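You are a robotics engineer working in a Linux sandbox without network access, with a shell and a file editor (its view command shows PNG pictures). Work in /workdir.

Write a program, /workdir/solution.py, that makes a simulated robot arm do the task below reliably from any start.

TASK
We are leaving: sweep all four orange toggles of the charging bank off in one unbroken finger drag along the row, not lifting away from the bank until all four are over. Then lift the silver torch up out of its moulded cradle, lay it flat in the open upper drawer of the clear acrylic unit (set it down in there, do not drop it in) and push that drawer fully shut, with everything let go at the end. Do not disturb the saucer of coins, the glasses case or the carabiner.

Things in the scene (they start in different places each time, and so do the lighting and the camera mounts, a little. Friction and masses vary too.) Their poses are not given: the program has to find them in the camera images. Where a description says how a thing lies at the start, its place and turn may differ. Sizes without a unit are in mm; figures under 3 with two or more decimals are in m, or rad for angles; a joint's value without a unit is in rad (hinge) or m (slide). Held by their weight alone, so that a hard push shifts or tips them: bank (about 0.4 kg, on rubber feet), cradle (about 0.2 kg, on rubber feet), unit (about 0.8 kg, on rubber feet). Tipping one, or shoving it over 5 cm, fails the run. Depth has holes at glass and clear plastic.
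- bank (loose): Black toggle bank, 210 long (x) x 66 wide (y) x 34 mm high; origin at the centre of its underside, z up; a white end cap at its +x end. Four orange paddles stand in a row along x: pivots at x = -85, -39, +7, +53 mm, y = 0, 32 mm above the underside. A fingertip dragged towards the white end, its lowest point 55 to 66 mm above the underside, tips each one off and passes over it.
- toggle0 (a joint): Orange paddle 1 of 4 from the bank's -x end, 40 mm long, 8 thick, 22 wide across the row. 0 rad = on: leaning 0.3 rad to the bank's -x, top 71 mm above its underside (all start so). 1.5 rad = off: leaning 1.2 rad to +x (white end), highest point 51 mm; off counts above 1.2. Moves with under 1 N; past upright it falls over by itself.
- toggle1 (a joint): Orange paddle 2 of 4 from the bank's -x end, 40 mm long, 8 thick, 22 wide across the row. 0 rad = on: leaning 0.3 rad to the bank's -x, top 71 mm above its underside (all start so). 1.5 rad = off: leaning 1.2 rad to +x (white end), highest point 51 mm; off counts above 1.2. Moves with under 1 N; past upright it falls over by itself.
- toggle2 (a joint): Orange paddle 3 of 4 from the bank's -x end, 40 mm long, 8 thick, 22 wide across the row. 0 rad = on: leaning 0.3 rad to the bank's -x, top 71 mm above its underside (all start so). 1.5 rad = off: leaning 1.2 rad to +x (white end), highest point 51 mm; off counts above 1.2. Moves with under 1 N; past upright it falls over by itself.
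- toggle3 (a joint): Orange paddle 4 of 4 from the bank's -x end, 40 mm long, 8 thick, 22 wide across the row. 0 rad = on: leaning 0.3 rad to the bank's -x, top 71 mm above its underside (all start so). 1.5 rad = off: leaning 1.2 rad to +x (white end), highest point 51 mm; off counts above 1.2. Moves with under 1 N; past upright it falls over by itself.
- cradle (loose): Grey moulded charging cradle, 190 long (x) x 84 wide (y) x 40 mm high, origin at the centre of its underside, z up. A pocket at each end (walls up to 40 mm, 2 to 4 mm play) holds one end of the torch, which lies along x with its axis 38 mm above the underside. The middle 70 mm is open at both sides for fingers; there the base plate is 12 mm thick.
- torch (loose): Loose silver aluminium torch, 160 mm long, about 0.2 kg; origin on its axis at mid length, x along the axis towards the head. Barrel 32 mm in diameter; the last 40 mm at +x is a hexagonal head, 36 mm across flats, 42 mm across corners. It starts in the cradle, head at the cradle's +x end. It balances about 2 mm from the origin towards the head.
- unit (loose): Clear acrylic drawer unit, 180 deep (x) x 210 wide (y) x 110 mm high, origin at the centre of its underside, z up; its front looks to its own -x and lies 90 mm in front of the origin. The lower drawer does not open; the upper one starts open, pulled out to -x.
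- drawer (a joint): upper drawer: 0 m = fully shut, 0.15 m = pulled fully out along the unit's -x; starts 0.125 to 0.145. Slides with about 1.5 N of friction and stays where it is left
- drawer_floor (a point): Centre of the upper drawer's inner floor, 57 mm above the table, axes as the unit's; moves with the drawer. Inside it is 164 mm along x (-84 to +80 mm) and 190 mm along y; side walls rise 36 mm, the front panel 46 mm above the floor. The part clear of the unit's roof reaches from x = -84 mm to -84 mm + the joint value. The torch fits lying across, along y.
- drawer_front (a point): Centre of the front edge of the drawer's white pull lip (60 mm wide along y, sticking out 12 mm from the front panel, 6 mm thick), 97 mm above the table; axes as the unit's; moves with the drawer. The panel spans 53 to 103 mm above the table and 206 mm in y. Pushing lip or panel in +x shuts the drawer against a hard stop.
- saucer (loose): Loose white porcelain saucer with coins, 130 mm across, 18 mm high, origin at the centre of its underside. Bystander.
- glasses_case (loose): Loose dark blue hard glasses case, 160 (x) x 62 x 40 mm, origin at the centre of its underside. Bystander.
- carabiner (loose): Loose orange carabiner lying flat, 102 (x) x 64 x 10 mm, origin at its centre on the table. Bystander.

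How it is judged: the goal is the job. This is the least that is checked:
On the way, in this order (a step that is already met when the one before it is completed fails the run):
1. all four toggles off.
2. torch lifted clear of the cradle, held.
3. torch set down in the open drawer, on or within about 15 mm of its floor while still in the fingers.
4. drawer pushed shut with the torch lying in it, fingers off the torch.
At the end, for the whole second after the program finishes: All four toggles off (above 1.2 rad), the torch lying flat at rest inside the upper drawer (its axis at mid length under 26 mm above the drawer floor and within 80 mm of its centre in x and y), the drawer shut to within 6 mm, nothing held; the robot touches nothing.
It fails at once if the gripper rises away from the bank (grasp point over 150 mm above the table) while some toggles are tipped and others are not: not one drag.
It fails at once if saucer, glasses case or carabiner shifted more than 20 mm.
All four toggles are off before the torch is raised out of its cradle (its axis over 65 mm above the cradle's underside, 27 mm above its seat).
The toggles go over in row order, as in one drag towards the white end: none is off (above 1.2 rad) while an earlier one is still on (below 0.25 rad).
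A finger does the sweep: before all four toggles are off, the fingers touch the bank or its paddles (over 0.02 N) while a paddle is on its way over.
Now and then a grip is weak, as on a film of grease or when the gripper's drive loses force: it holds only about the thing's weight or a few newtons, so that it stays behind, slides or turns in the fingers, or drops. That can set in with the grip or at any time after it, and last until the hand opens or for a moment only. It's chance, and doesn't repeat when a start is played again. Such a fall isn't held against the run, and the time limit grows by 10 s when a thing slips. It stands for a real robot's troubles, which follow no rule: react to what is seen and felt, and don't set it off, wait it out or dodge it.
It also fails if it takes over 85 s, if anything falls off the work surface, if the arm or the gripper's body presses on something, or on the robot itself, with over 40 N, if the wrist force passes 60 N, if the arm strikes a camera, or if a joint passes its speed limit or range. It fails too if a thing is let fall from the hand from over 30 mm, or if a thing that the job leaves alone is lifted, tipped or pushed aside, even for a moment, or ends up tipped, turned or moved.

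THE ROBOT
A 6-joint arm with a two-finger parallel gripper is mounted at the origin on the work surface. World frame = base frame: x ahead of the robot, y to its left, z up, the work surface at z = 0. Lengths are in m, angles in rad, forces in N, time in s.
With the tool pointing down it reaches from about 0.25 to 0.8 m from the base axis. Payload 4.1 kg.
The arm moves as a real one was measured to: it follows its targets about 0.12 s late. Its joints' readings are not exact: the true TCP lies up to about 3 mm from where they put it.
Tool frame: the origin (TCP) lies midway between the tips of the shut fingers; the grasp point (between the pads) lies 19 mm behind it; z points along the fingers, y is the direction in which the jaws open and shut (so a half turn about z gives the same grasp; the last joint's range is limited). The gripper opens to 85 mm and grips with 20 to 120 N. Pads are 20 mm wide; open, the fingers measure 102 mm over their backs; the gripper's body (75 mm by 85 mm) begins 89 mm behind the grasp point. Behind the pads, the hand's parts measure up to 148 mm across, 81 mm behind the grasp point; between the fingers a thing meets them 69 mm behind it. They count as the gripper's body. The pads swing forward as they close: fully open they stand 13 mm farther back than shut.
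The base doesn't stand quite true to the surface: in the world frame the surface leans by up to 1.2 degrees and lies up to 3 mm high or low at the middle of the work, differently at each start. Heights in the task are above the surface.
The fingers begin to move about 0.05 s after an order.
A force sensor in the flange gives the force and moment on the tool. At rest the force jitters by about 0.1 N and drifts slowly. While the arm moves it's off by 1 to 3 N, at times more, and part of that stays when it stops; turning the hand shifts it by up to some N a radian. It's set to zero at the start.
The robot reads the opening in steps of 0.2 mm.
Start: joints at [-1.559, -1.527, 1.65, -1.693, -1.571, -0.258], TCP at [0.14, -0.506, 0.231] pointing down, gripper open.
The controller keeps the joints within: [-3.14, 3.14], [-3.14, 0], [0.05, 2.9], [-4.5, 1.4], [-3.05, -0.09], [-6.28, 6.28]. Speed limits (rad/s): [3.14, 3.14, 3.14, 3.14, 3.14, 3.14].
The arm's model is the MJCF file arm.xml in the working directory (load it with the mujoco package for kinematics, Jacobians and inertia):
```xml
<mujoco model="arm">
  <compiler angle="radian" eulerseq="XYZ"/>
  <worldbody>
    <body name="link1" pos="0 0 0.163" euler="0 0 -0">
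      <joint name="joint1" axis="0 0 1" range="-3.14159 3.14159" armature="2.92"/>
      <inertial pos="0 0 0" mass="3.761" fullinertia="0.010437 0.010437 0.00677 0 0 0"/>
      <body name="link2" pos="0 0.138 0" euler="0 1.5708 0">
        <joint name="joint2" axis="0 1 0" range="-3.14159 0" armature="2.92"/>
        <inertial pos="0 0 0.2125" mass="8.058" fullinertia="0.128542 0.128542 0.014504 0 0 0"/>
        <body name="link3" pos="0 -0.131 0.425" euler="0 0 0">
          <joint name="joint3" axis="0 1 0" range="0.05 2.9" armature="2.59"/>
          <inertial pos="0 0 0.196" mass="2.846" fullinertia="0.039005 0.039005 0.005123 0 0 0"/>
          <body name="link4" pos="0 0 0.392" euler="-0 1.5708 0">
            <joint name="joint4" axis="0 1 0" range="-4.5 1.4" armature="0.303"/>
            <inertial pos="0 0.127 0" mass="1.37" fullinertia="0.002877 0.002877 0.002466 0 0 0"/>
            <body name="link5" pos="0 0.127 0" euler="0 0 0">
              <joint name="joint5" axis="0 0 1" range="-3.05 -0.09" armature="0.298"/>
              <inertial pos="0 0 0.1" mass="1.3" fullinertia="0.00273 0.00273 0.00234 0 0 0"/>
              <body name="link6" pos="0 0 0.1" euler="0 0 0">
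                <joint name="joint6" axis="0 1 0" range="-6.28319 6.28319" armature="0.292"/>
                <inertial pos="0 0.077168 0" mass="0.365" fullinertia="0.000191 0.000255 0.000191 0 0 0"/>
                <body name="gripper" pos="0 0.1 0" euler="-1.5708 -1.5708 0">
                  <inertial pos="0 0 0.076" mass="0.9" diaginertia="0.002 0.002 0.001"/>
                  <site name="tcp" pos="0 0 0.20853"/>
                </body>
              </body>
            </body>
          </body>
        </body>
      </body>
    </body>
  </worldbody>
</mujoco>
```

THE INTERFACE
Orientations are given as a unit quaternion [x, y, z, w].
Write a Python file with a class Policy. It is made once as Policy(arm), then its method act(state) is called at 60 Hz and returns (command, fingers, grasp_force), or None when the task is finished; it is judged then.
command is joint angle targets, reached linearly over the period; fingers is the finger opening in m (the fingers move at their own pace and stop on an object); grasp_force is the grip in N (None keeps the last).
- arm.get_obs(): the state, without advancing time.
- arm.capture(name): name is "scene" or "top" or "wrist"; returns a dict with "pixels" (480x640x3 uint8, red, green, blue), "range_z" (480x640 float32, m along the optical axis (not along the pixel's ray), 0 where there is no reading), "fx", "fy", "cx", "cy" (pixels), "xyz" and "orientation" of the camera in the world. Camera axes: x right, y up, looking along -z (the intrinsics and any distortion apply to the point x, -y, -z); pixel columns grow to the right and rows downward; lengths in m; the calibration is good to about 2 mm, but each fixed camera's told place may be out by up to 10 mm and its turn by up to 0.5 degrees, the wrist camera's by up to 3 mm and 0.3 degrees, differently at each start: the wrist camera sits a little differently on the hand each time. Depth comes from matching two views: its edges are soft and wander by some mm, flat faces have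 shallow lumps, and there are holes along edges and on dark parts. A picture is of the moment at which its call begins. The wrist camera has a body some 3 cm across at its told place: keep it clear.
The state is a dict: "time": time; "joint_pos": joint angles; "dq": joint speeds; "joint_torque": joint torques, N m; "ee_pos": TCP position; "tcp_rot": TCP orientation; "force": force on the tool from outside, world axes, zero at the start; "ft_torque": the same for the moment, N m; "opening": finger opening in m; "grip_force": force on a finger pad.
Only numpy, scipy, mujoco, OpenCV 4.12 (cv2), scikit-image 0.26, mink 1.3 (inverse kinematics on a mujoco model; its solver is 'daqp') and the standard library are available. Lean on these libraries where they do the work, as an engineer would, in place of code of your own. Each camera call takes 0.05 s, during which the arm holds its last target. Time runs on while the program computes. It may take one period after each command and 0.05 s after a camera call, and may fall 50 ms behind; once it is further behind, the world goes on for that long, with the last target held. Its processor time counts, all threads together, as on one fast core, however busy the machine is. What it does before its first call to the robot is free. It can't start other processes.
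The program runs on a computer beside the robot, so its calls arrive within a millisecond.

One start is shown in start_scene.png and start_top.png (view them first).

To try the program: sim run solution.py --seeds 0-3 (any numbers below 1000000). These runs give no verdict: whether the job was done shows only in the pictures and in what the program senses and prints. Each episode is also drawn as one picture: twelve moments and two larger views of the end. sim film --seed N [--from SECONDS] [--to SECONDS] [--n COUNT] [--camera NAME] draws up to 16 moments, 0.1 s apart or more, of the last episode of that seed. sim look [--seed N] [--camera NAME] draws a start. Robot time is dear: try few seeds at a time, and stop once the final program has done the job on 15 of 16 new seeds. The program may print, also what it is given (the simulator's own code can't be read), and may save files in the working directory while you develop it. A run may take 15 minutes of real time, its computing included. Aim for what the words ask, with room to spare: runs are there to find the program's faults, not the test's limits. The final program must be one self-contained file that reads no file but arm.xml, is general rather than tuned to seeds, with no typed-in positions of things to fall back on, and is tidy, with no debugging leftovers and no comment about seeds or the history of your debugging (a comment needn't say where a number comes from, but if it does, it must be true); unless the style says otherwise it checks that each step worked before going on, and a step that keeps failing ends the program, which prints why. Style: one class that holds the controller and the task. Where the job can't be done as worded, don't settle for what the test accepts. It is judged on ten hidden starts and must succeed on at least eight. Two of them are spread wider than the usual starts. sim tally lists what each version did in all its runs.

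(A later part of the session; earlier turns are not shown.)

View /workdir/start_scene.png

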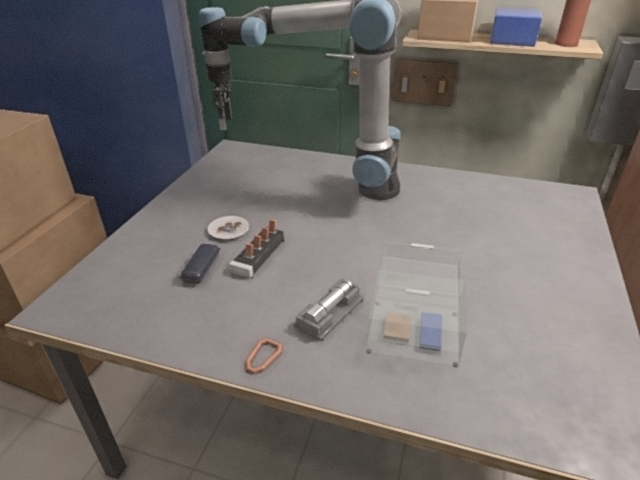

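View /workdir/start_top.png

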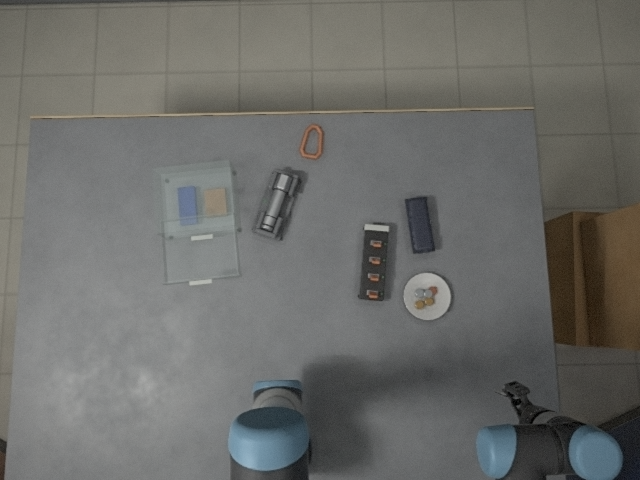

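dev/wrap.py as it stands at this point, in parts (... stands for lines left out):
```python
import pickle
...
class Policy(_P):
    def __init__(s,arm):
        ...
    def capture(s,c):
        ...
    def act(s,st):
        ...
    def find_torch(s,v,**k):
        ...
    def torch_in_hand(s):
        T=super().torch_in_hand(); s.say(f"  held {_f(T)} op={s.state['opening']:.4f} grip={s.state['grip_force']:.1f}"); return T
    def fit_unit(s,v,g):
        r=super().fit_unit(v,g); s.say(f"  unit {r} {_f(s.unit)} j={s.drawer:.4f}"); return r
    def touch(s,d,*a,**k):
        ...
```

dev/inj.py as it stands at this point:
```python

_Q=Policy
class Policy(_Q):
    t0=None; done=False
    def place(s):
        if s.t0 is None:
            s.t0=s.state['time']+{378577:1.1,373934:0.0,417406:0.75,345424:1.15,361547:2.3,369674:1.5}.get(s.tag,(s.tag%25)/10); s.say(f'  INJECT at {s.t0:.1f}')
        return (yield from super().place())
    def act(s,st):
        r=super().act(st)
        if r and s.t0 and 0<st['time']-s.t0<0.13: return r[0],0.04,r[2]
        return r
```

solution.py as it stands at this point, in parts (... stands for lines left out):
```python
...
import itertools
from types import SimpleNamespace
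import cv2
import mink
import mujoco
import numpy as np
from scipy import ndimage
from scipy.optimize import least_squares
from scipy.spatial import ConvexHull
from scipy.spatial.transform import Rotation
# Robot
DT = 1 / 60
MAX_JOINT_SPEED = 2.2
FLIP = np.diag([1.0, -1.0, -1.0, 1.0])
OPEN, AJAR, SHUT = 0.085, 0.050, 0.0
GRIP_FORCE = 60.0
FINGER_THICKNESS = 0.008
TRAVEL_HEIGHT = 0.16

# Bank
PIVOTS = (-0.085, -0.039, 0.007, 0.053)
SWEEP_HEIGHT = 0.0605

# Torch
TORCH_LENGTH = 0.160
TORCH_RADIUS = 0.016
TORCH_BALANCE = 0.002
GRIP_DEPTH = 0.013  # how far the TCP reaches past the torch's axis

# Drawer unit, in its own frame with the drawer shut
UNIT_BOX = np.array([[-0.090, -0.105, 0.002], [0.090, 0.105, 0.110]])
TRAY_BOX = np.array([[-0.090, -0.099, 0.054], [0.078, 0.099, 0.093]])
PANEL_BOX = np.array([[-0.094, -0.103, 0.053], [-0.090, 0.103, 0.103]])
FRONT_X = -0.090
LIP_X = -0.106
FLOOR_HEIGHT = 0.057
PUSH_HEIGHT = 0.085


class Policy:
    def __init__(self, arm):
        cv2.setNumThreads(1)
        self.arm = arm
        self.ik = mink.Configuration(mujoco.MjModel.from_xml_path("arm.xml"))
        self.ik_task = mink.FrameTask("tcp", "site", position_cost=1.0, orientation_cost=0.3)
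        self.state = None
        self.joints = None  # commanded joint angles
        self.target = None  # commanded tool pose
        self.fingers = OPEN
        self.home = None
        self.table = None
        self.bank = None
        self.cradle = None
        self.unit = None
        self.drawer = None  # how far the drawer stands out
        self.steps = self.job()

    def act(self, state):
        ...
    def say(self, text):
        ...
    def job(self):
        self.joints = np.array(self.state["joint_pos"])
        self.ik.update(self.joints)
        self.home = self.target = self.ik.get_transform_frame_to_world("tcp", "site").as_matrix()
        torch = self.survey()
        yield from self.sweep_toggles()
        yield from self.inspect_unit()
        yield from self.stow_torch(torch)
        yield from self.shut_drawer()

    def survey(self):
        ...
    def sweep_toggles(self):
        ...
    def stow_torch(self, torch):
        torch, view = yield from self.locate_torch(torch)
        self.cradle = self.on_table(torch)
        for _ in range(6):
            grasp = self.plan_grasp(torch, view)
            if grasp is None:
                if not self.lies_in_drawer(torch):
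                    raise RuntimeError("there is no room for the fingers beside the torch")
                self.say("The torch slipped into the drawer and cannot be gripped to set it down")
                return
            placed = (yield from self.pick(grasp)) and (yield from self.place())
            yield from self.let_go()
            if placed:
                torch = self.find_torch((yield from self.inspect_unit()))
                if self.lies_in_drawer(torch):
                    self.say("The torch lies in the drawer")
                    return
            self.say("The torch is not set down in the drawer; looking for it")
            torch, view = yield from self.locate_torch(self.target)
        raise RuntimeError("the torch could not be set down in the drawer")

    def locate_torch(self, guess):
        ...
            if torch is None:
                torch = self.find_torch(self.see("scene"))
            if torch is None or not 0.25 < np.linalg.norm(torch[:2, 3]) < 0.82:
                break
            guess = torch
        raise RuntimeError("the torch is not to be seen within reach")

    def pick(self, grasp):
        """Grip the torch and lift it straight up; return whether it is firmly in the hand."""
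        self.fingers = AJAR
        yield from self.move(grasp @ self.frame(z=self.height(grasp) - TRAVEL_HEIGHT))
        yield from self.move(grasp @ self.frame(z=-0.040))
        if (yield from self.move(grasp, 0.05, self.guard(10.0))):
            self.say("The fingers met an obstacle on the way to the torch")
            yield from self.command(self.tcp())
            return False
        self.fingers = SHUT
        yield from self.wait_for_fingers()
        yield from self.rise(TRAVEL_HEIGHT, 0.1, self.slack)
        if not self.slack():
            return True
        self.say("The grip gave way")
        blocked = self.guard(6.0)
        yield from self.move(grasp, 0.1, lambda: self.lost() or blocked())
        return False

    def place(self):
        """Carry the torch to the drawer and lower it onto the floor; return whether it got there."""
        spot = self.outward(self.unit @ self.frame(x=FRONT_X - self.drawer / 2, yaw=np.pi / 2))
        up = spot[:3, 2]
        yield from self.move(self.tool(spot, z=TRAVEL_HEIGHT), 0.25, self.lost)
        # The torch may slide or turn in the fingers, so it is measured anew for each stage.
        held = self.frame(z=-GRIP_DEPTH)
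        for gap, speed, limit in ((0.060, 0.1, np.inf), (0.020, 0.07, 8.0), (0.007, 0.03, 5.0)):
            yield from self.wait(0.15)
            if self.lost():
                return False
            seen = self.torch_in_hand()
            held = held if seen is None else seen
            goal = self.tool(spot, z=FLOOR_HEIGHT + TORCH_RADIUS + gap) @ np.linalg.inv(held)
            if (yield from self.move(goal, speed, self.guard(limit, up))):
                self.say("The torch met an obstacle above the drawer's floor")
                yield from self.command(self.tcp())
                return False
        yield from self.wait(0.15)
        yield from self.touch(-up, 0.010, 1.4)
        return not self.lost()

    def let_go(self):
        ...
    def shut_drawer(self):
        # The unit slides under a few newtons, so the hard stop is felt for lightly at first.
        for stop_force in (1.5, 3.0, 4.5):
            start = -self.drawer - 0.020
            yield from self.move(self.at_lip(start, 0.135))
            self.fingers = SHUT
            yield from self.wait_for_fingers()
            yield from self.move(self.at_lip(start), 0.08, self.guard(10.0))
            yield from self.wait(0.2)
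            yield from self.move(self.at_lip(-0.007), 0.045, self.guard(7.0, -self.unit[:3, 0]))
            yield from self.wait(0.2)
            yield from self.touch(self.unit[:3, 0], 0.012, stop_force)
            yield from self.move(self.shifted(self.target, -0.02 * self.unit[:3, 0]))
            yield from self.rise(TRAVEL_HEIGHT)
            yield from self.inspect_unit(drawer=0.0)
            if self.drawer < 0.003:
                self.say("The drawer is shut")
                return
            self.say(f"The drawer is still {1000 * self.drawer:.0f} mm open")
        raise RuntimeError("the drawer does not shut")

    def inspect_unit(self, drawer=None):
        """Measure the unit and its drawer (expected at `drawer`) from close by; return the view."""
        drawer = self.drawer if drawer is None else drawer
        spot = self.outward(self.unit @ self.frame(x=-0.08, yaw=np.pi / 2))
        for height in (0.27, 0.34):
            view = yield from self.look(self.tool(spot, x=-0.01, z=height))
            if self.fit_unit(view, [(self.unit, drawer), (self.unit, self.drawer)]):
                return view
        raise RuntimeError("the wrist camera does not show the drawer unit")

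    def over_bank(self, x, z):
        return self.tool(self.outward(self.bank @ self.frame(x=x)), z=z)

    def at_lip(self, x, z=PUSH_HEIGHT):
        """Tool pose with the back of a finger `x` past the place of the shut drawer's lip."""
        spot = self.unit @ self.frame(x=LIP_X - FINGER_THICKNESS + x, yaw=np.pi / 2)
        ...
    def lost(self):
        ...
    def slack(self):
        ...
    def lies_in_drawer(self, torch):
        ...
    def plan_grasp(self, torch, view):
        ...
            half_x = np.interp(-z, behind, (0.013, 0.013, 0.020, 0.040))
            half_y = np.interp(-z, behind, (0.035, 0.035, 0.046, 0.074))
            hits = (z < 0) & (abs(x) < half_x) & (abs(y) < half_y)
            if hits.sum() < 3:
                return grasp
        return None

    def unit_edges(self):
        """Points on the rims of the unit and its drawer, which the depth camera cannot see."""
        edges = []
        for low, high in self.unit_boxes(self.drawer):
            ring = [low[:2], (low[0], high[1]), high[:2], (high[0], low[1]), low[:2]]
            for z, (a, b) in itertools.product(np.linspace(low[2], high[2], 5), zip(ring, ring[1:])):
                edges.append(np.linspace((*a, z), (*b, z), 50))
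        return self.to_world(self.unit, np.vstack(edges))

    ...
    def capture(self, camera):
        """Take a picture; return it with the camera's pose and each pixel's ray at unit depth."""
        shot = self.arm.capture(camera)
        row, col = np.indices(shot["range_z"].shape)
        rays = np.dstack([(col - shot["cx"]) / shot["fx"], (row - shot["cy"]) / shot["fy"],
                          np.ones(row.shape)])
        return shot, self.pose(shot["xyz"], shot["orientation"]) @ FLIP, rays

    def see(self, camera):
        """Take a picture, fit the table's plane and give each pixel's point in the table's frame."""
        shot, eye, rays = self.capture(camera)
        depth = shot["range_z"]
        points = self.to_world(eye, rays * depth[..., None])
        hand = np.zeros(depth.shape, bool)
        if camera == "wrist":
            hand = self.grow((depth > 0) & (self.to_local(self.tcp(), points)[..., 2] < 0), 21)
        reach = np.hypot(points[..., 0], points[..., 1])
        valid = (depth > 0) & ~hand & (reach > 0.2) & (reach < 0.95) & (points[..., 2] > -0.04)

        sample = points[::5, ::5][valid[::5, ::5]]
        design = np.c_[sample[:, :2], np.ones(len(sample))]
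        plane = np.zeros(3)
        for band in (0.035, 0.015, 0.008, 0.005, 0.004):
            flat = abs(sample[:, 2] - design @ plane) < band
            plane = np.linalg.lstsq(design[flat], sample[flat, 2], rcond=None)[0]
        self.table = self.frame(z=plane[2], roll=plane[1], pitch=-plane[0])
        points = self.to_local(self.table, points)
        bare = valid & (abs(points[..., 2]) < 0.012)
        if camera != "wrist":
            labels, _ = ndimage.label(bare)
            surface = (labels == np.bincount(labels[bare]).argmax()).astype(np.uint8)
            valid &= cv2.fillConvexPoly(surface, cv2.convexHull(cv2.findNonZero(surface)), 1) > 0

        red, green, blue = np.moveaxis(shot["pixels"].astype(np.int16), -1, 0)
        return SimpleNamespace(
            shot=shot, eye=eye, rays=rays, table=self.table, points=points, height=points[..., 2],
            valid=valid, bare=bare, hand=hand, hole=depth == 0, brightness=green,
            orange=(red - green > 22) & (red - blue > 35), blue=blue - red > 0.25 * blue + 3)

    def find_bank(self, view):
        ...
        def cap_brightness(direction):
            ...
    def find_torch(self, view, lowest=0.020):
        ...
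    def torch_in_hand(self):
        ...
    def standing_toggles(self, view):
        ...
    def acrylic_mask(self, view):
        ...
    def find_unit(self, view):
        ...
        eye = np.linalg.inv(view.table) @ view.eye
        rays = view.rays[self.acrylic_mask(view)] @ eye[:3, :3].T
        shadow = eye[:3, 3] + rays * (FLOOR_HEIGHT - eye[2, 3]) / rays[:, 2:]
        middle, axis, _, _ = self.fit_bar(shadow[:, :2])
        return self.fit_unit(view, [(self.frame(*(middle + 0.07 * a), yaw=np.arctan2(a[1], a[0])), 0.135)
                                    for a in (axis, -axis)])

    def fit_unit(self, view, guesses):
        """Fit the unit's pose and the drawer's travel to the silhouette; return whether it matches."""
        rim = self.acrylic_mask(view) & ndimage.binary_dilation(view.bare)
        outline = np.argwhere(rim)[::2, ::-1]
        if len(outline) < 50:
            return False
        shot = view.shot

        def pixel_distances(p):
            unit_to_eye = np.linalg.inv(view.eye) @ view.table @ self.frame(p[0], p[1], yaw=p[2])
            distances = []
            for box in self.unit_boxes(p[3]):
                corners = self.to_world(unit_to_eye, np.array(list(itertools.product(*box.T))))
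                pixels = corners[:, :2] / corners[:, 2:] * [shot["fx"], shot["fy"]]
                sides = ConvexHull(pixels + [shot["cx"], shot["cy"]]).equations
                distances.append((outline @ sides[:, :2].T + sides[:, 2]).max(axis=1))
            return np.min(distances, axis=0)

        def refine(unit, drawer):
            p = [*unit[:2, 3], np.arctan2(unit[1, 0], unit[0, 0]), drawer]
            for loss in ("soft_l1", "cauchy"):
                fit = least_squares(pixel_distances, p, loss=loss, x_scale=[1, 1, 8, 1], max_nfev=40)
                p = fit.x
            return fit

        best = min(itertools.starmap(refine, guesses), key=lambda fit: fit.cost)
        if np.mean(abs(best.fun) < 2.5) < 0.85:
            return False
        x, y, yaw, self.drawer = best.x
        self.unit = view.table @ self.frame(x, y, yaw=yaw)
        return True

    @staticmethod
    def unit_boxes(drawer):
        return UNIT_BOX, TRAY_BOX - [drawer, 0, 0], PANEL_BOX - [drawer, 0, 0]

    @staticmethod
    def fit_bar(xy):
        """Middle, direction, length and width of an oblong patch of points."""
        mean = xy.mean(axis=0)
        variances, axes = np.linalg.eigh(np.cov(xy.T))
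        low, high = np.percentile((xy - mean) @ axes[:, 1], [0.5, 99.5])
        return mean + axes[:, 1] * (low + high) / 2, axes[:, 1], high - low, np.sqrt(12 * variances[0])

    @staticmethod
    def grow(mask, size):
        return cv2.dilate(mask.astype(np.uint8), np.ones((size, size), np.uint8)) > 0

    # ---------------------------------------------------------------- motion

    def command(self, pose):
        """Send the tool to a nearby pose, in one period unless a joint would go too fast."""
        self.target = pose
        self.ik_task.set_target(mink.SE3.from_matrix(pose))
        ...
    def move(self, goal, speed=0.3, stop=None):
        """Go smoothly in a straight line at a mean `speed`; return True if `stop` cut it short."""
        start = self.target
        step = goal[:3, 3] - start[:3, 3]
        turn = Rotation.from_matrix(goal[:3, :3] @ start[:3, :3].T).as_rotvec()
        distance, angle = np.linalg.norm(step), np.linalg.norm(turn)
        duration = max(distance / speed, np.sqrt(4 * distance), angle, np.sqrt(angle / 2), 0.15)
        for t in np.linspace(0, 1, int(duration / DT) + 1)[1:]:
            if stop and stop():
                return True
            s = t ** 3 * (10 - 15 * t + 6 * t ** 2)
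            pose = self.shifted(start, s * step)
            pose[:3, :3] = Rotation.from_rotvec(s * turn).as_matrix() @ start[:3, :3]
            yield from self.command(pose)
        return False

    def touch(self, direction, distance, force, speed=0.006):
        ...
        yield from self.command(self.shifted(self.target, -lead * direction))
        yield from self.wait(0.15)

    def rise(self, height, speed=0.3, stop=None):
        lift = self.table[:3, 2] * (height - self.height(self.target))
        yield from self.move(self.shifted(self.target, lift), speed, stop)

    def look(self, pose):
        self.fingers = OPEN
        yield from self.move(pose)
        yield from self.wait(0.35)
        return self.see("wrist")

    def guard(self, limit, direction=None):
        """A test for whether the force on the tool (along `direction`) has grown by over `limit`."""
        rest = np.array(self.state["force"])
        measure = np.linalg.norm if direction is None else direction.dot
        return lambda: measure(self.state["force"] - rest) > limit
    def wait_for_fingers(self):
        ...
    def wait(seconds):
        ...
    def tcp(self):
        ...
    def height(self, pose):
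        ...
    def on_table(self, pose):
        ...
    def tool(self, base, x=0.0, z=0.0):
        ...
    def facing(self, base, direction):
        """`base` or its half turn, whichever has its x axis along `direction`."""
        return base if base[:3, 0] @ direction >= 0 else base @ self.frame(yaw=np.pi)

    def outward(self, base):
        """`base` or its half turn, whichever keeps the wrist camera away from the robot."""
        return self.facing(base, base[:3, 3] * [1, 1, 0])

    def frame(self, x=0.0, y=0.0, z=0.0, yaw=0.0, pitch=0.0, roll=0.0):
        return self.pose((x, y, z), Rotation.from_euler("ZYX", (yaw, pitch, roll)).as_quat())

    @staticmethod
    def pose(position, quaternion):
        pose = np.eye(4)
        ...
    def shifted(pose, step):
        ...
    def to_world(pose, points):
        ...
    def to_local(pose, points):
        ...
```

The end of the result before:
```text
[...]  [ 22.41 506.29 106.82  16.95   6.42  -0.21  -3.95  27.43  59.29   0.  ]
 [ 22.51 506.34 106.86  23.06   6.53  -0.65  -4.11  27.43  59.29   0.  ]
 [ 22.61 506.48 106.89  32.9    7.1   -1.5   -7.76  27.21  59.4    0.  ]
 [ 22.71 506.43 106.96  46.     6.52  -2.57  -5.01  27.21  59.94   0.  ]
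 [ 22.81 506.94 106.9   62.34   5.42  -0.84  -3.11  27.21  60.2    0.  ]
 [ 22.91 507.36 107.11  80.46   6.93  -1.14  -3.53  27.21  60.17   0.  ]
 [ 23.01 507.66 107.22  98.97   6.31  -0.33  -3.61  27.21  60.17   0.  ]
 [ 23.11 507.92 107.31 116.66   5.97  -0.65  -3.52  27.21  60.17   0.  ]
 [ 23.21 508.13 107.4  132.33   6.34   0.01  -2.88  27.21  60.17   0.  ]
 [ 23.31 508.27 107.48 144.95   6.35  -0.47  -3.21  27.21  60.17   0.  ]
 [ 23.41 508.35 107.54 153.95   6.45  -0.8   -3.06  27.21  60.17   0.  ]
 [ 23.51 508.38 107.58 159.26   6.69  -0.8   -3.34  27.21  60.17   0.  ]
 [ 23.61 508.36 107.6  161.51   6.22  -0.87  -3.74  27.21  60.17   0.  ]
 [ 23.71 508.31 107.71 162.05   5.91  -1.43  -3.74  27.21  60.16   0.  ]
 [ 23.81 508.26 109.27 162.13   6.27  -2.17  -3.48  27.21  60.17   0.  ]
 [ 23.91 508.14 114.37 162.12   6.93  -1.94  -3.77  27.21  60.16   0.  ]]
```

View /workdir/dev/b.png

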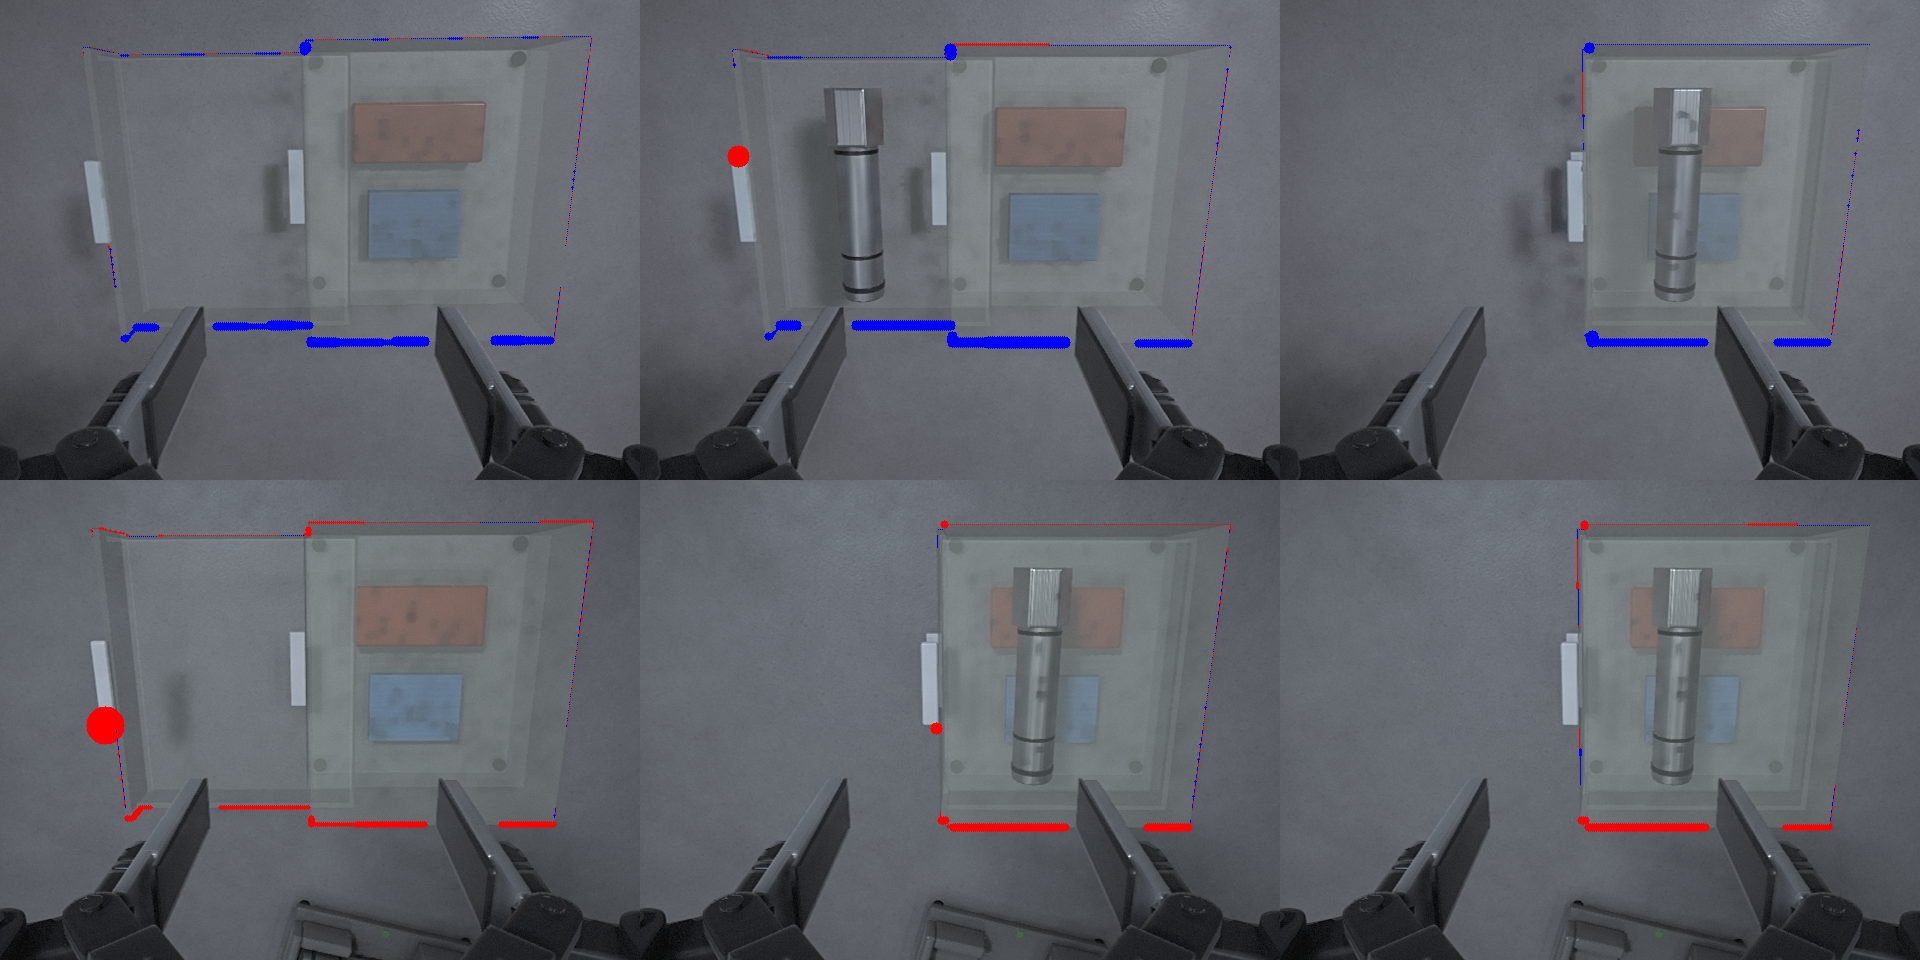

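```bash
cd /workdir; python - <<'E'
s=open('solution.py').read()
def rep(a,b):
    global s
    assert s.count(a)==1,a
    s=s.replace(a,b)
def block(a,b,t):
    global s
    s=s[:s.index(a)]+t+s[s.index(b):]
rep("TRAY_BOX = np.array([[-0.090","TRAY_BOX = np.array([[-0.094")
rep("TRAVEL_HEIGHT = 0.16\n","TRAVEL_HEIGHT = 0.16\nCARRY_HEIGHT = 0.14\n")
rep("        self.steps = self.job()\n","        self.depth_scale = 1.0  # correction to the wrist camera's depth\n        self.steps = self.job()\n")
rep("        yield from self.sweep_toggles()\n        yield from self.inspect_unit()\n","        yield from self.inspect_unit()\n        yield from self.sweep_toggles()\n")
rep("for _ in range(6):\n            grasp","for _ in range(8):\n            grasp")
rep("self.pick(grasp)","self.pick(torch, grasp)")
rep("def pick(self, grasp)","def pick(self, torch, grasp)")
rep("lift it straight up;","lift it;")
rep("        yield from self.rise(TRAVEL_HEIGHT, 0.1, self.slack)\n","""        way_out = self.way_out_from_under_drawer(torch)
        if way_out.any():
            yield from self.move(self.shifted(grasp, way_out + [0, 0, 0.008]), 0.05, self.slack)
        yield from self.rise(CARRY_HEIGHT, 0.1, self.slack)
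""")
rep("""        spot = self.outward(self.unit @ self.frame(x=FRONT_X - self.drawer / 2, yaw=np.pi / 2))
        up = spot[:3, 2]
        yield from self.move(self.tool(spot, z=TRAVEL_HEIGHT), 0.25, self.lost)
""","""        if (yield from self.move(self.tool(self.drawer_spot(), z=CARRY_HEIGHT), 0.2, self.lost)):
            return False
        yield from self.wait(0.25)
        self.fit_unit(self.see("wrist"), [(self.unit, self.drawer)])
        spot = self.facing(self.drawer_spot(), self.target[:3, 0])
        up = spot[:3, 2]
""")
rep("    def over_bank(","""    def drawer_spot(self):
        \"\"\"The frame on the table below the middle of the drawer's open part, x across the drawer.\"\"\"
        return self.outward(self.unit @ self.frame(x=FRONT_X - self.drawer / 2, yaw=np.pi / 2))

    def over_bank(""")
rep("    def unit_edges(","""    def way_out_from_under_drawer(self, torch):
        \"\"\"The level shift, if any, after which the torch can rise without lifting the drawer.\"\"\"
        axis = np.outer(np.linspace(-0.5, 0.5, 17), [TORCH_LENGTH, 0, 0])
        axis = self.to_local(self.unit, self.to_world(torch, axis)) - [FRONT_X - self.drawer / 2, 0, 0]
        overhang = [self.drawer / 2 + 0.03, UNIT_BOX[1, 1] + 0.025, FLOOR_HEIGHT]
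        away = axis.mean(axis=0) * [1, 1, 0]
        shift = np.zeros(3)
        while (abs(axis + shift) < overhang).all(axis=1).any():
            shift += 0.005 * away / np.linalg.norm(away)
        return self.unit[:3, :3] @ shift

    def unit_edges(""")
rep("(self.unit, self.drawer)]):\n                return view","(self.unit, self.drawer)], calibrate=True):\n                return view")
rep("""        row, col = np.indices""","""        if camera == "wrist":
            shot = {**shot, "range_z": shot["range_z"] * self.depth_scale}
        row, col = np.indices""")
rep('''    def fit_unit(self, view, guesses):
        """Fit the unit's pose and the drawer's travel to the silhouette; return whether it matches."""
''','''    def fit_unit(self, view, guesses, calibrate=False):
        """Fit the unit's pose and the drawer's travel to the silhouette; return whether it matches.

        With `calibrate`, the unit's known size also gives its distance, and so the depth's scale.
        """
''')
rep("""        def pixel_distances(p):
            unit_to_eye = np.linalg.inv(view.eye) @ view.table @ self.frame(p[0], p[1], yaw=p[2])
""","""        def unit_pose(p):
            return view.table @ self.frame(p[0], p[1], p[4] if calibrate else 0.0, yaw=p[2])

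        def pixel_distances(p):
            unit_to_eye = np.linalg.inv(view.eye) @ unit_pose(p)
""")
rep("return np.min(distances, axis=0)\n","return np.min(distances, axis=0) + 0.5  # rim pixels lie half a pixel inside\n")
rep("unit[0, 0]), drawer]\n","unit[0, 0]), drawer] + [0.0] * calibrate\n")
rep("x_scale=[1, 1, 8, 1]","x_scale=\"jac\"")
rep("""        best = min(itertools.starmap(refine, guesses), key=lambda fit: fit.cost)
        if np.mean(abs(best.fun) < 2.5) < 0.85:
            return False
        x, y, yaw, self.drawer = best.x
        self.unit = view.table @ self.frame(x, y, yaw=yaw)
""","""        fits = [fit for fit in itertools.starmap(refine, guesses)
                if -0.004 < fit.x[3] < 0.16 and np.mean(abs(fit.fun) < 2.5) > 0.85]
        if not fits:
            return False
        best = min(fits, key=lambda fit: fit.cost).x
        self.unit, self.drawer = unit_pose(best), best[3]
        if calibrate:
            self.depth_scale *= 1 - best[4] / self.height(view.eye)
""")
rep("""            torch, view = yield from self.locate_torch(self.target)
""","""            torch, view = yield from self.locate_torch(self.target)
""")
open('solution.py','w').write(s)
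w=open('dev/wrap.py').read()
w=w.replace("def fit_unit(s,v,g):","def fit_unit(s,v,g,**k):").replace("fit_unit(v,g);","fit_unit(v,g,**k);").replace('j={s.drawer:.4f}','j={s.drawer:.4f} sc={s.depth_scale:.4f}')
open('dev/wrap.py','w').write(w)
E
cat > dev/t6.py <<'E'
import sys;sys.path.insert(0,'.')
from solution import *
import pickle,glob,time
np.set_printoptions(suppress=True,precision=4,linewidth=170)
f=lambda T:np.r_[T[:3,3],np.arctan2(T[1,0],T[0,0])]
class A:
    def capture(s,n): return S[s.k][1]
for fn in sorted(glob.glob('dev/r_*.pkl')):
  S,L=pickle.load(open(fn,'rb'));a=A();a.k=0;p=Policy(a);p.survey();print(fn)
  for k in range(1,len(S)):
    st=S[k][2];cal=st['ee_pos'][2]>0.25
    if cal or (st['opening']<0.03 and st['ee_pos'][2]>0.11):
      a.k=k;p.state=st;r=p.fit_unit(p.see('wrist'),[(p.unit,p.drawer)]+[(p.unit,0)]*int(cal),calibrate=bool(cal));print('  ',k,cal,r,f(p.unit),round(p.drawer,4),round(p.depth_scale,4))
E
python dev/t6.py
```

```text
dev/r_345424.pkl
   3 True True [0.6438 0.3283 0.0113 0.1079] 0.1417 0.9967
   6 False True [0.6438 0.3297 0.011  0.1067] 0.1404 0.9967
   7 False True [0.6439 0.3299 0.0111 0.1077] 0.1404 0.9967
   9 True True [0.6445 0.3286 0.0114 0.1073] 0.1408 0.9965
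   10 True True [0.6448 0.3286 0.0112 0.1052] 0.0011 0.9968
dev/r_361547.pkl
   3 True True [ 0.5904  0.4049  0.0037 -0.1085] 0.1389 1.0049
   5 False True [ 0.5907  0.4058  0.0034 -0.108 ] 0.1388 1.0049
   7 False True [ 0.5912  0.4057  0.0033 -0.1092] 0.1382 1.0049
   8 False True [ 0.5912  0.4058  0.0035 -0.1079] 0.138 1.0049
   10 True True [ 0.5914  0.4046  0.0032 -0.1092] 0.1388 1.0063
   11 True True [ 0.591   0.4046  0.0033 -0.1105] 0.1387 1.006
   12 True True [ 0.5912  0.4048  0.004  -0.1103] 0.001 1.0044
dev/r_369674.pkl
   3 True True [0.5819 0.3469 0.0064 0.094 ] 0.1397 0.9967
   5 False True [0.581  0.3472 0.0063 0.0945] 0.1391 0.9967
   6 False True [0.5812 0.3475 0.0064 0.0948] 0.1394 0.9967
   8 True True [0.5818 0.3469 0.0067 0.0943] 0.1395 0.9962
   9 True True [0.5819 0.347  0.0066 0.0937] 0.001 0.9964
dev/r_373934.pkl
   3 True True [ 0.6115  0.4161  0.008  -0.0788] 0.1358 0.9919
   6 False True [ 0.6114  0.4167  0.0079 -0.0788] 0.1358 0.9919
   7 False True [ 0.6113  0.4166  0.0079 -0.0793] 0.1357 0.9919
   9 True True [ 0.6113  0.4161  0.0084 -0.0792] 0.1355 0.9911
   10 True True [ 0.6114  0.4161  0.0087 -0.079 ] 0.0006 0.9905
   11 True True [ 0.6116  0.4161  0.0085 -0.0798] 0.0007 0.9908
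dev/r_378577.pkl
   3 True True [ 0.6646  0.2583 -0.0006  0.0993] 0.1446 1.0027
   6 False True [ 0.6622  0.2692 -0.001   0.0505] 0.1444 1.0027
   7 False True [ 0.6621  0.2694 -0.0011  0.0504] 0.1444 1.0027
   10 False True [ 0.6625  0.2691 -0.001   0.051 ] 0.1413 1.0027
   11 False True [ 0.6624  0.2692 -0.0011  0.0509] 0.1412 1.0027
   14 False True [ 0.6624  0.2691 -0.001   0.0509] 0.1375 1.0027
   15 False True [ 0.6626  0.2692 -0.0012  0.051 ] 0.1377 1.0027
dev/r_381592.pkl
   3 True True [ 0.6385  0.3734  0.0001 -0.1522] 0.1341 0.9946
   5 False True [ 0.6386  0.3743 -0.0002 -0.1528] 0.1339 0.9946
   6 False True [ 0.6384  0.3743 -0.0002 -0.1524] 0.1336 0.9946
   8 True True [ 0.6383  0.3733  0.0004 -0.1524] 0.1338 0.9939
   9 True True [ 0.6431  0.3726 -0.0002 -0.1533] 0.0012 0.995
dev/r_383397.pkl
   3 True True [0.5811 0.4247 0.0103 0.0664] 0.1369 0.9973
   7 False True [0.5807 0.4256 0.0097 0.0646] 0.1363 0.9973
   8 False True [0.5813 0.4259 0.0098 0.0668] 0.1366 0.9973
   10 True True [0.5809 0.4248 0.0106 0.0659] 0.1366 0.9965
   11 True True [0.5811 0.425  0.0107 0.0667] 0.0009 0.9964
dev/r_417406.pkl
   3 True True [ 0.6262  0.2668  0.0057 -0.1783] 0.1304 0.9994
   7 False True [ 0.626   0.2676  0.0055 -0.1782] 0.1297 0.9994
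   8 False True [ 0.6259  0.2677  0.0055 -0.179 ] 0.1296 0.9994
   10 True True [ 0.6261  0.2665  0.0059 -0.1788] 0.1302 0.999
   11 True True [ 0.6264  0.2667  0.0059 -0.1785] 0.0011 0.9992
```

```bash
cd /workdir; sed -i 's/\[\[-0.094,/[[-0.095,/; s/LIP_X = -0.106/LIP_X = -0.107/' solution.py; sed -i 's/378577:1.1/378577:1.45/; s/(s.tag%25)\/10/0.45+(s.tag%11)\/10/' dev/inj.py
cat solution.py dev/wrap.py dev/inj.py > dev/drop.py; (sim run dev/drop.py --seeds 4; sim run dev/drop.py --seeds 8-12) | grep -v -e '\[0.0 s' | cut -c1-150
```

```text
seed 4: ran (41.08 s, 0.36 s of it while the program computed)
  peaks (forces smoothed over 0.04 s; joint_speed as a share of its limit): {'wrist_N': 11.62, 'joint_speed': 0.48}
  printed:
    tag 378577
    [3.5 s]   unit True [ 0.6646  0.2581 -0.0005  0.0994 -0.0124] j=0.1436 sc=1.0025
    [11.3 s] All four toggles are off
    [13.3 s]   torch [ 0.5786 -0.3033  0.0406 -0.2321 -0.0049] h=0.038 inunit=[-0.1417 -0.5504  0.0366 -0.3315  0.0053]
    [16.3 s]   INJECT at 17.8
    [18.8 s] The torch is not set down in the drawer; looking for it
    [19.3 s]   torch [ 0.5213  0.0902  0.018   0.688  -0.0013] h=0.0167 inunit=[-0.1594 -0.153   0.0158  0.5887  0.0117]
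    [24.7 s]   unit True [ 0.6647  0.2597 -0.001   0.0996 -0.0128] j=0.1435 sc=1.0025
    [24.9 s]   held [-0.0021  0.     -0.0092  0.     -0.0087] op=0.0277 grip=59.8
    [25.4 s]   held [-0.0021  0.     -0.0092  0.     -0.0071] op=0.0277 grip=59.9
    [26.1 s]   held [-0.0022  0.     -0.0092  0.     -0.0074] op=0.0277 grip=59.9
    [27.7 s]   touch after 4.0 mm, peak 3.3 N
    [29.9 s]   unit True [ 0.6647  0.2584 -0.0006  0.0998 -0.0125] j=0.1436 sc=1.0027
    [29.9 s]   torch [0.5113 0.245  0.0754 1.6851 0.0132] h=0.0739 inunit=[-0.1549  0.0016  0.074   1.5855  0.0178]
    [29.9 s] The torch lies in the drawer
    [37.8 s]   touch after 7.4 mm, peak 4.0 N
    [39.7 s]   unit True [ 0.6648  0.2583 -0.0006  0.0988 -0.0125] j=0.0002 sc=1.0028
    [39.7 s] The drawer is shut
seed 4 drawn, picture: /workdir/pics/film_21_4.png
1 run
seed 8: ran (40.83 s, 0.28 s of it while the program computed)
  peaks (forces smoothed over 0.04 s; joint_speed as a share of its limit): {'wrist_N': 8.61, 'joint_speed': 0.55}
  printed:
    tag 402138
    [3.6 s]   unit True [ 0.6005  0.3562  0.0012 -0.1196 -0.003 ] j=0.1367 sc=1.0027
    [11.1 s] All four toggles are off
    [13.0 s]   torch [ 0.5903 -0.1818  0.0393 -0.0942 -0.013 ] h=0.0376 inunit=[ 0.054  -0.5354  0.0366  0.0254 -0.01  ]
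    [16.1 s]   INJECT at 16.6
    [17.6 s] The torch is not set down in the drawer; looking for it
    [18.1 s]   torch [ 0.5682 -0.0761  0.0178  0.0884  0.0102] h=0.0164 inunit=[ 0.0195 -0.4331  0.0153  0.208   0.0138]
    [24.3 s]   unit True [ 0.6     0.357   0.0012 -0.1186 -0.0031] j=0.1364 sc=1.0027
    [24.5 s]   held [-0.0024  0.     -0.0123  0.     -0.0068] op=0.0277 grip=60.7
    [24.9 s]   held [-0.0024  0.     -0.0123  0.     -0.0051] op=0.0277 grip=60.7
    [25.7 s]   held [-0.0024  0.     -0.0123  0.     -0.0083] op=0.0277 grip=60.7
    [27.5 s]   touch after 5.7 mm, peak 3.8 N
    [29.7 s]   unit True [ 0.6006  0.3563  0.001  -0.1189 -0.0033] j=0.1368 sc=1.0030
    [29.7 s]   torch [0.4457 0.3758 0.0753 1.4491 0.0156] h=0.0736 inunit=[-0.1564  0.0008  0.0738  1.568   0.0187]
    [29.7 s] The torch lies in the drawer
    [37.6 s]   touch after 7.7 mm, peak 2.6 N
    [39.4 s]   unit True [ 0.6009  0.3561  0.0009 -0.1201 -0.0031] j=0.0001 sc=1.0034
    [39.4 s] The drawer is shut
seed 9: ran (41.47 s, 0.2 s of it while the program computed)
  peaks (forces smoothed over 0.04 s; joint_speed as a share of its limit): {'wrist_N': 10.02, 'joint_speed': 0.48}
  printed:
    tag 393387
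    [3.6 s]   unit True [ 0.7252  0.2817 -0.003  -0.0991 -0.0109] j=0.1392 sc=0.9985
    [11.8 s] All four toggles are off
    [13.5 s]   torch [ 0.5289 -0.1155  0.0394  0.3241 -0.0054] h=0.0378 inunit=[-0.1566 -0.4149  0.0383  0.4232  0.0069]
    [16.6 s]   INJECT at 17.6
    [18.6 s] The torch is not set down in the drawer; looking for it
    [19.1 s]   torch [0.5155 0.1362 0.0162 0.8385 0.0006] h=0.0163 inunit=[-0.1945 -0.1656  0.0162  0.9376  0.0116]
    [20.0 s]   torch [0.5204 0.1418 0.0164 0.8523 0.005 ] h=0.0166 inunit=[-0.1902 -0.1595  0.0165  0.9514  0.016 ]
    [25.5 s]   unit True [ 0.7247  0.2822 -0.0032 -0.1    -0.0108] j=0.1388 sc=0.9985
    [25.7 s]   held [-0.0016  0.     -0.0091  0.     -0.0073] op=0.0274 grip=59.9
    [26.2 s]   held [-0.0016  0.     -0.0091  0.     -0.0091] op=0.0274 grip=59.9
    [26.9 s]   held [-0.0016  0.     -0.0091  0.     -0.0061] op=0.0274 grip=59.9
    [28.5 s]   touch after 4.3 mm, peak 2.8 N
    [30.7 s]   unit True [ 0.725   0.2819 -0.0026 -0.098  -0.0108] j=0.1387 sc=0.9977
    [30.7 s]   torch [0.5738 0.2984 0.0722 1.4754 0.004 ] h=0.0736 inunit=[-0.1528  0.0013  0.0732  1.5734  0.0096]
    [30.7 s] The torch lies in the drawer
    [38.2 s]   touch after 6.0 mm, peak 3.0 N
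    [40.0 s]   unit True [ 0.7252  0.2818 -0.0029 -0.0996 -0.011 ] j=-0.0002 sc=0.9982
    [40.0 s] The drawer is shut
seed 10: ran (42.98 s, 0.38 s of it while the program computed)
  peaks (forces smoothed over 0.04 s; joint_speed as a share of its limit): {'wrist_N': 9.41, 'joint_speed': 0.49}
  printed:
    tag 417930
    [3.8 s]   unit True [ 0.6831  0.3105  0.0029 -0.1493 -0.0158] j=0.1399 sc=1.0026
    [11.3 s] All four toggles are off
    [13.4 s]   torch [ 0.4923 -0.3384  0.0378  0.2695 -0.012 ] h=0.0376 inunit=[-0.0927 -0.67    0.0373  0.4188  0.0002]
    [16.5 s]   INJECT at 17.7
    [18.7 s] The torch is not set down in the drawer; looking for it
    [19.2 s]   torch [ 0.5069 -0.1393  0.0175  0.6431  0.0011] h=0.0164 inunit=[-0.1076 -0.471   0.0155  0.7925  0.0082]
    [20.1 s]   torch [ 0.5078 -0.1406  0.0176  0.644   0.0037] h=0.0165 inunit=[-0.1065 -0.4721  0.0157  0.7935  0.0108]
    [26.1 s]   unit True [ 0.683   0.3115  0.0023 -0.1482 -0.0163] j=0.1395 sc=1.0026
    [26.3 s]   held [-0.0023  0.     -0.0121  0.     -0.0139] op=0.0279 grip=60.7
    [26.8 s]   held [-0.0023  0.     -0.0121  0.     -0.0142] op=0.0279 grip=60.7
    [27.5 s]   held [-0.0023  0.     -0.0121  0.     -0.0126] op=0.0279 grip=60.7
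    [29.4 s]   touch after 5.6 mm, peak 3.3 N
    [31.5 s]   unit True [ 0.683   0.3105  0.0029 -0.1497 -0.0162] j=0.1398 sc=1.0023
    [31.5 s]   torch [0.5266 0.3341 0.079  1.4127 0.0211] h=0.0736 inunit=[-0.1594  0.0004  0.0735  1.5628  0.0158]
    [31.5 s] The torch lies in the drawer
    [39.7 s]   touch after 9.6 mm, peak 2.7 N
    [41.6 s]   unit True [ 0.6834  0.3104  0.0023 -0.1496 -0.0162] j=0.0002 sc=1.0036
    [41.6 s] The drawer is shut
seed 11: ran (42.23 s, 0.31 s of it while the program computed)
  peaks (forces smoothed over 0.04 s; joint_speed as a share of its limit): {'wrist_N': 8.38, 'joint_speed': 0.58}
  printed:
    tag 356972
    [3.7 s]   unit True [ 0.5987  0.3758 -0.0048  0.0068  0.0129] j=0.1356 sc=1.0004
    [11.5 s] All four toggles are off
    [13.7 s]   torch [ 0.5365 -0.282   0.0364 -0.2709  0.01  ] h=0.0379 inunit=[-0.0661 -0.6577  0.0368 -0.2776 -0.0047]
    [16.7 s]   INJECT at 17.2
    [18.2 s] The torch is not set down in the drawer; looking for it
    [18.7 s]   torch [ 0.5258 -0.2788  0.0457 -0.2316 -0.1086] h=0.0471 inunit=[-0.0767 -0.6545  0.0462 -0.2378 -0.123 ]
    [19.6 s]   torch [ 0.5248 -0.2811  0.0456 -0.227  -0.107 ] h=0.0472 inunit=[-0.0777 -0.6567  0.0462 -0.2332 -0.1213]
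    [26.2 s]   unit True [ 0.5976  0.3767 -0.0047  0.0079  0.0126] j=0.1350 sc=1.0004
    [26.4 s]   held [-0.0011  0.     -0.0128  0.      0.0008] op=0.0279 grip=61.4
    [26.9 s]   held [-0.0011  0.     -0.0128  0.      0.001 ] op=0.0279 grip=61.4
    [27.6 s]   held [-0.0011  0.     -0.0128  0.      0.0043] op=0.0279 grip=61.4
    [29.4 s]   touch after 5.4 mm, peak 2.8 N
    [31.6 s]   unit True [ 0.5986  0.3756 -0.0045  0.0057  0.0129] j=0.1352 sc=0.9995
    [31.6 s]   torch [0.4438 0.3764 0.0669 1.5831 0.0065] h=0.0738 inunit=[-0.1538  0.0011  0.0734  1.5773  0.0143]
    [31.6 s] The torch lies in the drawer
    [38.9 s]   touch after 5.4 mm, peak 2.4 N
    [40.8 s]   unit True [ 0.5991  0.3756 -0.0051  0.0062  0.0129] j=0.0001 sc=1.0008
    [40.8 s] The drawer is shut
seed 12: ran (44.99 s, 0.24 s of it while the program computed)
  peaks (forces smoothed over 0.04 s; joint_speed as a share of its limit): {'wrist_N': 10.33, 'joint_speed': 0.5}
  printed:
    tag 361627
    [3.3 s]   unit True [ 0.6229  0.2216  0.0023 -0.0551  0.0122] j=0.1436 sc=0.9973
    [11.3 s] All four toggles are off
    [13.1 s]   torch [ 0.6271 -0.0704  0.0433 -0.289   0.0161] h=0.0379 inunit=[ 0.0208 -0.2918  0.0377 -0.2339  0.0019]
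    [15.6 s] The grip gave way
    [16.8 s] The torch is not set down in the drawer; looking for it
    [17.3 s]   torch [ 0.6263 -0.0693  0.043  -0.3001  0.0136] h=0.0376 inunit=[ 0.0199 -0.2907  0.0374 -0.2449 -0.0007]
    [20.4 s]   INJECT at 21.1
    [22.1 s] The torch is not set down in the drawer; looking for it
    [22.6 s]   torch [0.5329 0.0701 0.0187 0.2934 0.0282] h=0.0163 inunit=[-0.0813 -0.1564  0.0158  0.3482  0.0203]
    [23.5 s]   torch [0.5338 0.068  0.0191 0.3    0.0211] h=0.0166 inunit=[-0.0804 -0.1585  0.0161  0.3549  0.0133]
    [28.7 s]   unit True [ 0.6229  0.2225  0.0018 -0.0543  0.0121] j=0.1431 sc=0.9973
    [28.9 s]   held [-0.0028  0.     -0.005   0.     -0.0157] op=0.0270 grip=59.9
    [29.3 s]   held [-0.0028  0.     -0.005   0.     -0.0155] op=0.0270 grip=60.0
    [30.1 s]   held [-0.0028  0.     -0.005   0.     -0.0157] op=0.0270 grip=60.0
    [31.6 s]   touch after 3.8 mm, peak 6.0 N
    [33.7 s]   unit True [ 0.6228  0.2218  0.0025 -0.0549  0.0119] j=0.1433 sc=0.9968
    [33.7 s]   torch [0.4693 0.2323 0.0742 1.5039 0.0082] h=0.0738 inunit=[-0.1529  0.0014  0.0736  1.5587  0.0183]
    [33.7 s] The torch lies in the drawer
    [41.7 s]   touch after 8.1 mm, peak 4.0 N
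    [43.6 s]   unit True [ 0.623   0.2217  0.0019 -0.0549  0.0122] j=0.0002 sc=0.9980
    [43.6 s] The drawer is shut
seed 8 drawn, picture: /workdir/pics/film_26_8.png
seed 9 drawn, picture: /workdir/pics/film_26_9.png
seed 10 drawn, picture: /workdir/pics/film_26_10.png
seed 11 drawn, picture: /workdir/pics/film_26_11.png
seed 12 drawn, picture: /workdir/pics/film_26_12.png
5 run
```

```bash
cd /workdir; python - <<'E'
s=open('solution.py').read()
def rep(a,b):
    global s
    assert s.count(a)==1,a
    s=s.replace(a,b)
rep("CARRY_HEIGHT = 0.14\n","CARRY_HEIGHT = 0.14\nLOOK_REACH = 0.76\n")
rep("        return self.tool(self.outward(self.bank @ self.frame(x=x)), z=z)","        return self.shifted(self.tool(self.outward(self.bank), z=z), x * self.bank[:3, 0])")
rep("        turn = Rotation.from_matrix(goal[:3, :3] @ start[:3, :3].T).as_rotvec()\n","        turn = self.turn_between(start, goal)\n")
rep("    def frame(self,",'''    @staticmethod
    def turn_between(start, goal):
        """Rotation vector between tool poses, the way round that does not wind up the last joint."""
        def heading(pose):
            place, ahead = complex(*pose[:2, 3]), complex(*pose[:2, 0])
            return np.angle(place) + np.angle(ahead / place)

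        turn = Rotation.from_matrix(goal[:3, :3] @ start[:3, :3].T).as_rotvec()
        if abs(heading(goal) - heading(start) - turn[2]) > np.pi:
            turn *= 1 - 2 * np.pi / np.linalg.norm(turn)
        return turn

    def frame(self,''')
rep("""    def look(self, pose):
        self.fingers = OPEN
        yield from self.move(pose)
""","""    def look(self, pose):
        \"\"\"Take a wrist picture at rest, from `pose` or as near to it as the arm reaches.\"\"\"
        self.fingers = OPEN
        excess = max(0.0, 1 - LOOK_REACH / np.linalg.norm(pose[:2, 3]))
        yield from self.move(self.shifted(pose, -excess * pose[:3, 3] * [1, 1, 0]))
""")
rep('self.say("The drawer is shut")','self.say(f"The drawer is shut (measured gap {1000 * self.drawer:.1f} mm)")')
open('solution.py','w').write(s)
E
cat > dev/t7.py <<'E'
import sys;sys.path.insert(0,'.')
from solution import *
rng=np.random.default_rng(0);Q=[];E=0
for n in range(40):
    p=Policy(None);p.joints=np.array([-1.559,-1.527,1.65,-1.693,-1.571,-0.258]);p.ik.update(p.joints);p.target=p.ik.get_transform_frame_to_world("tcp","site").as_matrix()
    p.unit=p.frame(rng.uniform(.53,.76),rng.uniform(.15,.48),yaw=rng.uniform(-.5,.6));p.drawer=.14
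    p.bank=p.frame(rng.uniform(.45,.68),rng.uniform(-.35,.15),yaw=rng.uniform(-3,3));T=p.frame(rng.uniform(.45,.68),rng.uniform(-.35,.15),yaw=rng.uniform(-3,3))
    p.see=lambda c:None
    u=p.tool(p.outward(p.unit@p.frame(x=-.08,yaw=np.pi/2)),z=.27)
    for g in (lambda:p.look(u),lambda:p.move(p.over_bank(-.13,.06)),lambda:p.move(p.over_bank(.085,.06)),lambda:p.look(p.tool(p.outward(T),z=.16)),lambda:p.move(p.tool(p.drawer_spot(),z=.14)),lambda:p.look(u),lambda:p.move(p.at_lip(-.16)),lambda:p.move(p.at_lip(0))):
        for _ in g(): Q.append(p.joints);E=max(E,abs(p.ik.get_transform_frame_to_world("tcp","site").as_matrix()-p.target).max())
print(np.min(Q,0),np.max(Q,0),E)
E
python dev/t7.py && sim run solution.py --seeds 100-107
```

```text
[-1.55899921 -2.13026896  0.68326287 -2.16503396 -1.5710933  -1.90319439] [ 0.85302886 -0.64298102  2.43014051 -1.356655   -1.57052357  1.54606091] 5.218755239067008e-08
seed 100: ran (41.03 s, 0.36 s of it while the program computed)
  peaks (forces smoothed over 0.04 s; joint_speed as a share of its limit): {'wrist_N': 7.33, 'joint_speed': 0.53}
  printed:
    [12.1 s] All four toggles are off
    [16.4 s] The grip gave way
    [17.8 s] The torch is not set down in the drawer; looking for it
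    [30.1 s] The torch lies in the drawer
    [39.5 s] The drawer is shut (measured gap 0.2 mm)
seed 101: ran (35.35 s, 0.23 s of it while the program computed)
  peaks (forces smoothed over 0.04 s; joint_speed as a share of its limit): {'wrist_N': 9.09, 'joint_speed': 0.59}
  printed:
    [11.8 s] All four toggles are off
    [24.6 s] The torch lies in the drawer
    [33.9 s] The drawer is shut (measured gap 0.3 mm)
seed 102: ran (36.21 s, 0.39 s of it while the program computed)
  peaks (forces smoothed over 0.04 s; joint_speed as a share of its limit): {'wrist_N': 9.65, 'joint_speed': 0.65}
  printed:
    [12.1 s] All four toggles are off
    [25.5 s] The torch lies in the drawer
    [34.8 s] The drawer is shut (measured gap -0.1 mm)
seed 103: ran (34.57 s, 0.25 s of it while the program computed)
  peaks (forces smoothed over 0.04 s; joint_speed as a share of its limit): {'wrist_N': 8.34, 'joint_speed': 0.5}
  printed:
    [11.5 s] All four toggles are off
    [24.1 s] The torch lies in the drawer
    [33.2 s] The drawer is shut (measured gap 0.3 mm)
seed 104: ran (35.33 s, 0.41 s of it while the program computed)
  peaks (forces smoothed over 0.04 s; joint_speed as a share of its limit): {'wrist_N': 9.33, 'joint_speed': 0.48}
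  printed:
    [11.6 s] All four toggles are off
    [24.4 s] The torch lies in the drawer
    [33.9 s] The drawer is shut (measured gap 0.3 mm)
seed 105: ran (34.4 s, 0.32 s of it while the program computed)
  peaks (forces smoothed over 0.04 s; joint_speed as a share of its limit): {'wrist_N': 8.86, 'joint_speed': 0.46}
  printed:
    [10.9 s] All four toggles are off
    [23.9 s] The torch lies in the drawer
    [33.0 s] The drawer is shut (measured gap 0.9 mm)
seed 106: ran (35.08 s, 0.33 s of it while the program computed)
  peaks (forces smoothed over 0.04 s; joint_speed as a share of its limit): {'wrist_N': 8.89, 'joint_speed': 0.52}
  printed:
    [11.7 s] All four toggles are off
    [24.1 s] The torch lies in the drawer
    [33.6 s] The drawer is shut (measured gap 0.2 mm)
seed 107: ran (38.8 s, 0.28 s of it while the program computed)
  peaks (forces smoothed over 0.04 s; joint_speed as a share of its limit): {'wrist_N': 7.77, 'joint_speed': 0.5}
  printed:
    [11.2 s] All four toggles are off
    [15.1 s] The grip gave way
    [16.4 s] The torch is not set down in the drawer; looking for it
    [28.0 s] The torch lies in the drawer
    [37.5 s] The drawer is shut (measured gap -0.2 mm)
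seed 100 drawn, picture: /workdir/pics/film_34_100.png
seed 101 drawn, picture: /workdir/pics/film_34_101.png
seed 102 drawn, picture: /workdir/pics/film_34_102.png
seed 103 drawn, picture: /workdir/pics/film_34_103.png
seed 104 drawn, picture: /workdir/pics/film_34_104.png
seed 105 drawn, picture: /workdir/pics/film_34_105.png
seed 106 drawn, picture: /workdir/pics/film_34_106.png
seed 107 drawn, picture: /workdir/pics/film_34_107.png
8 run
```

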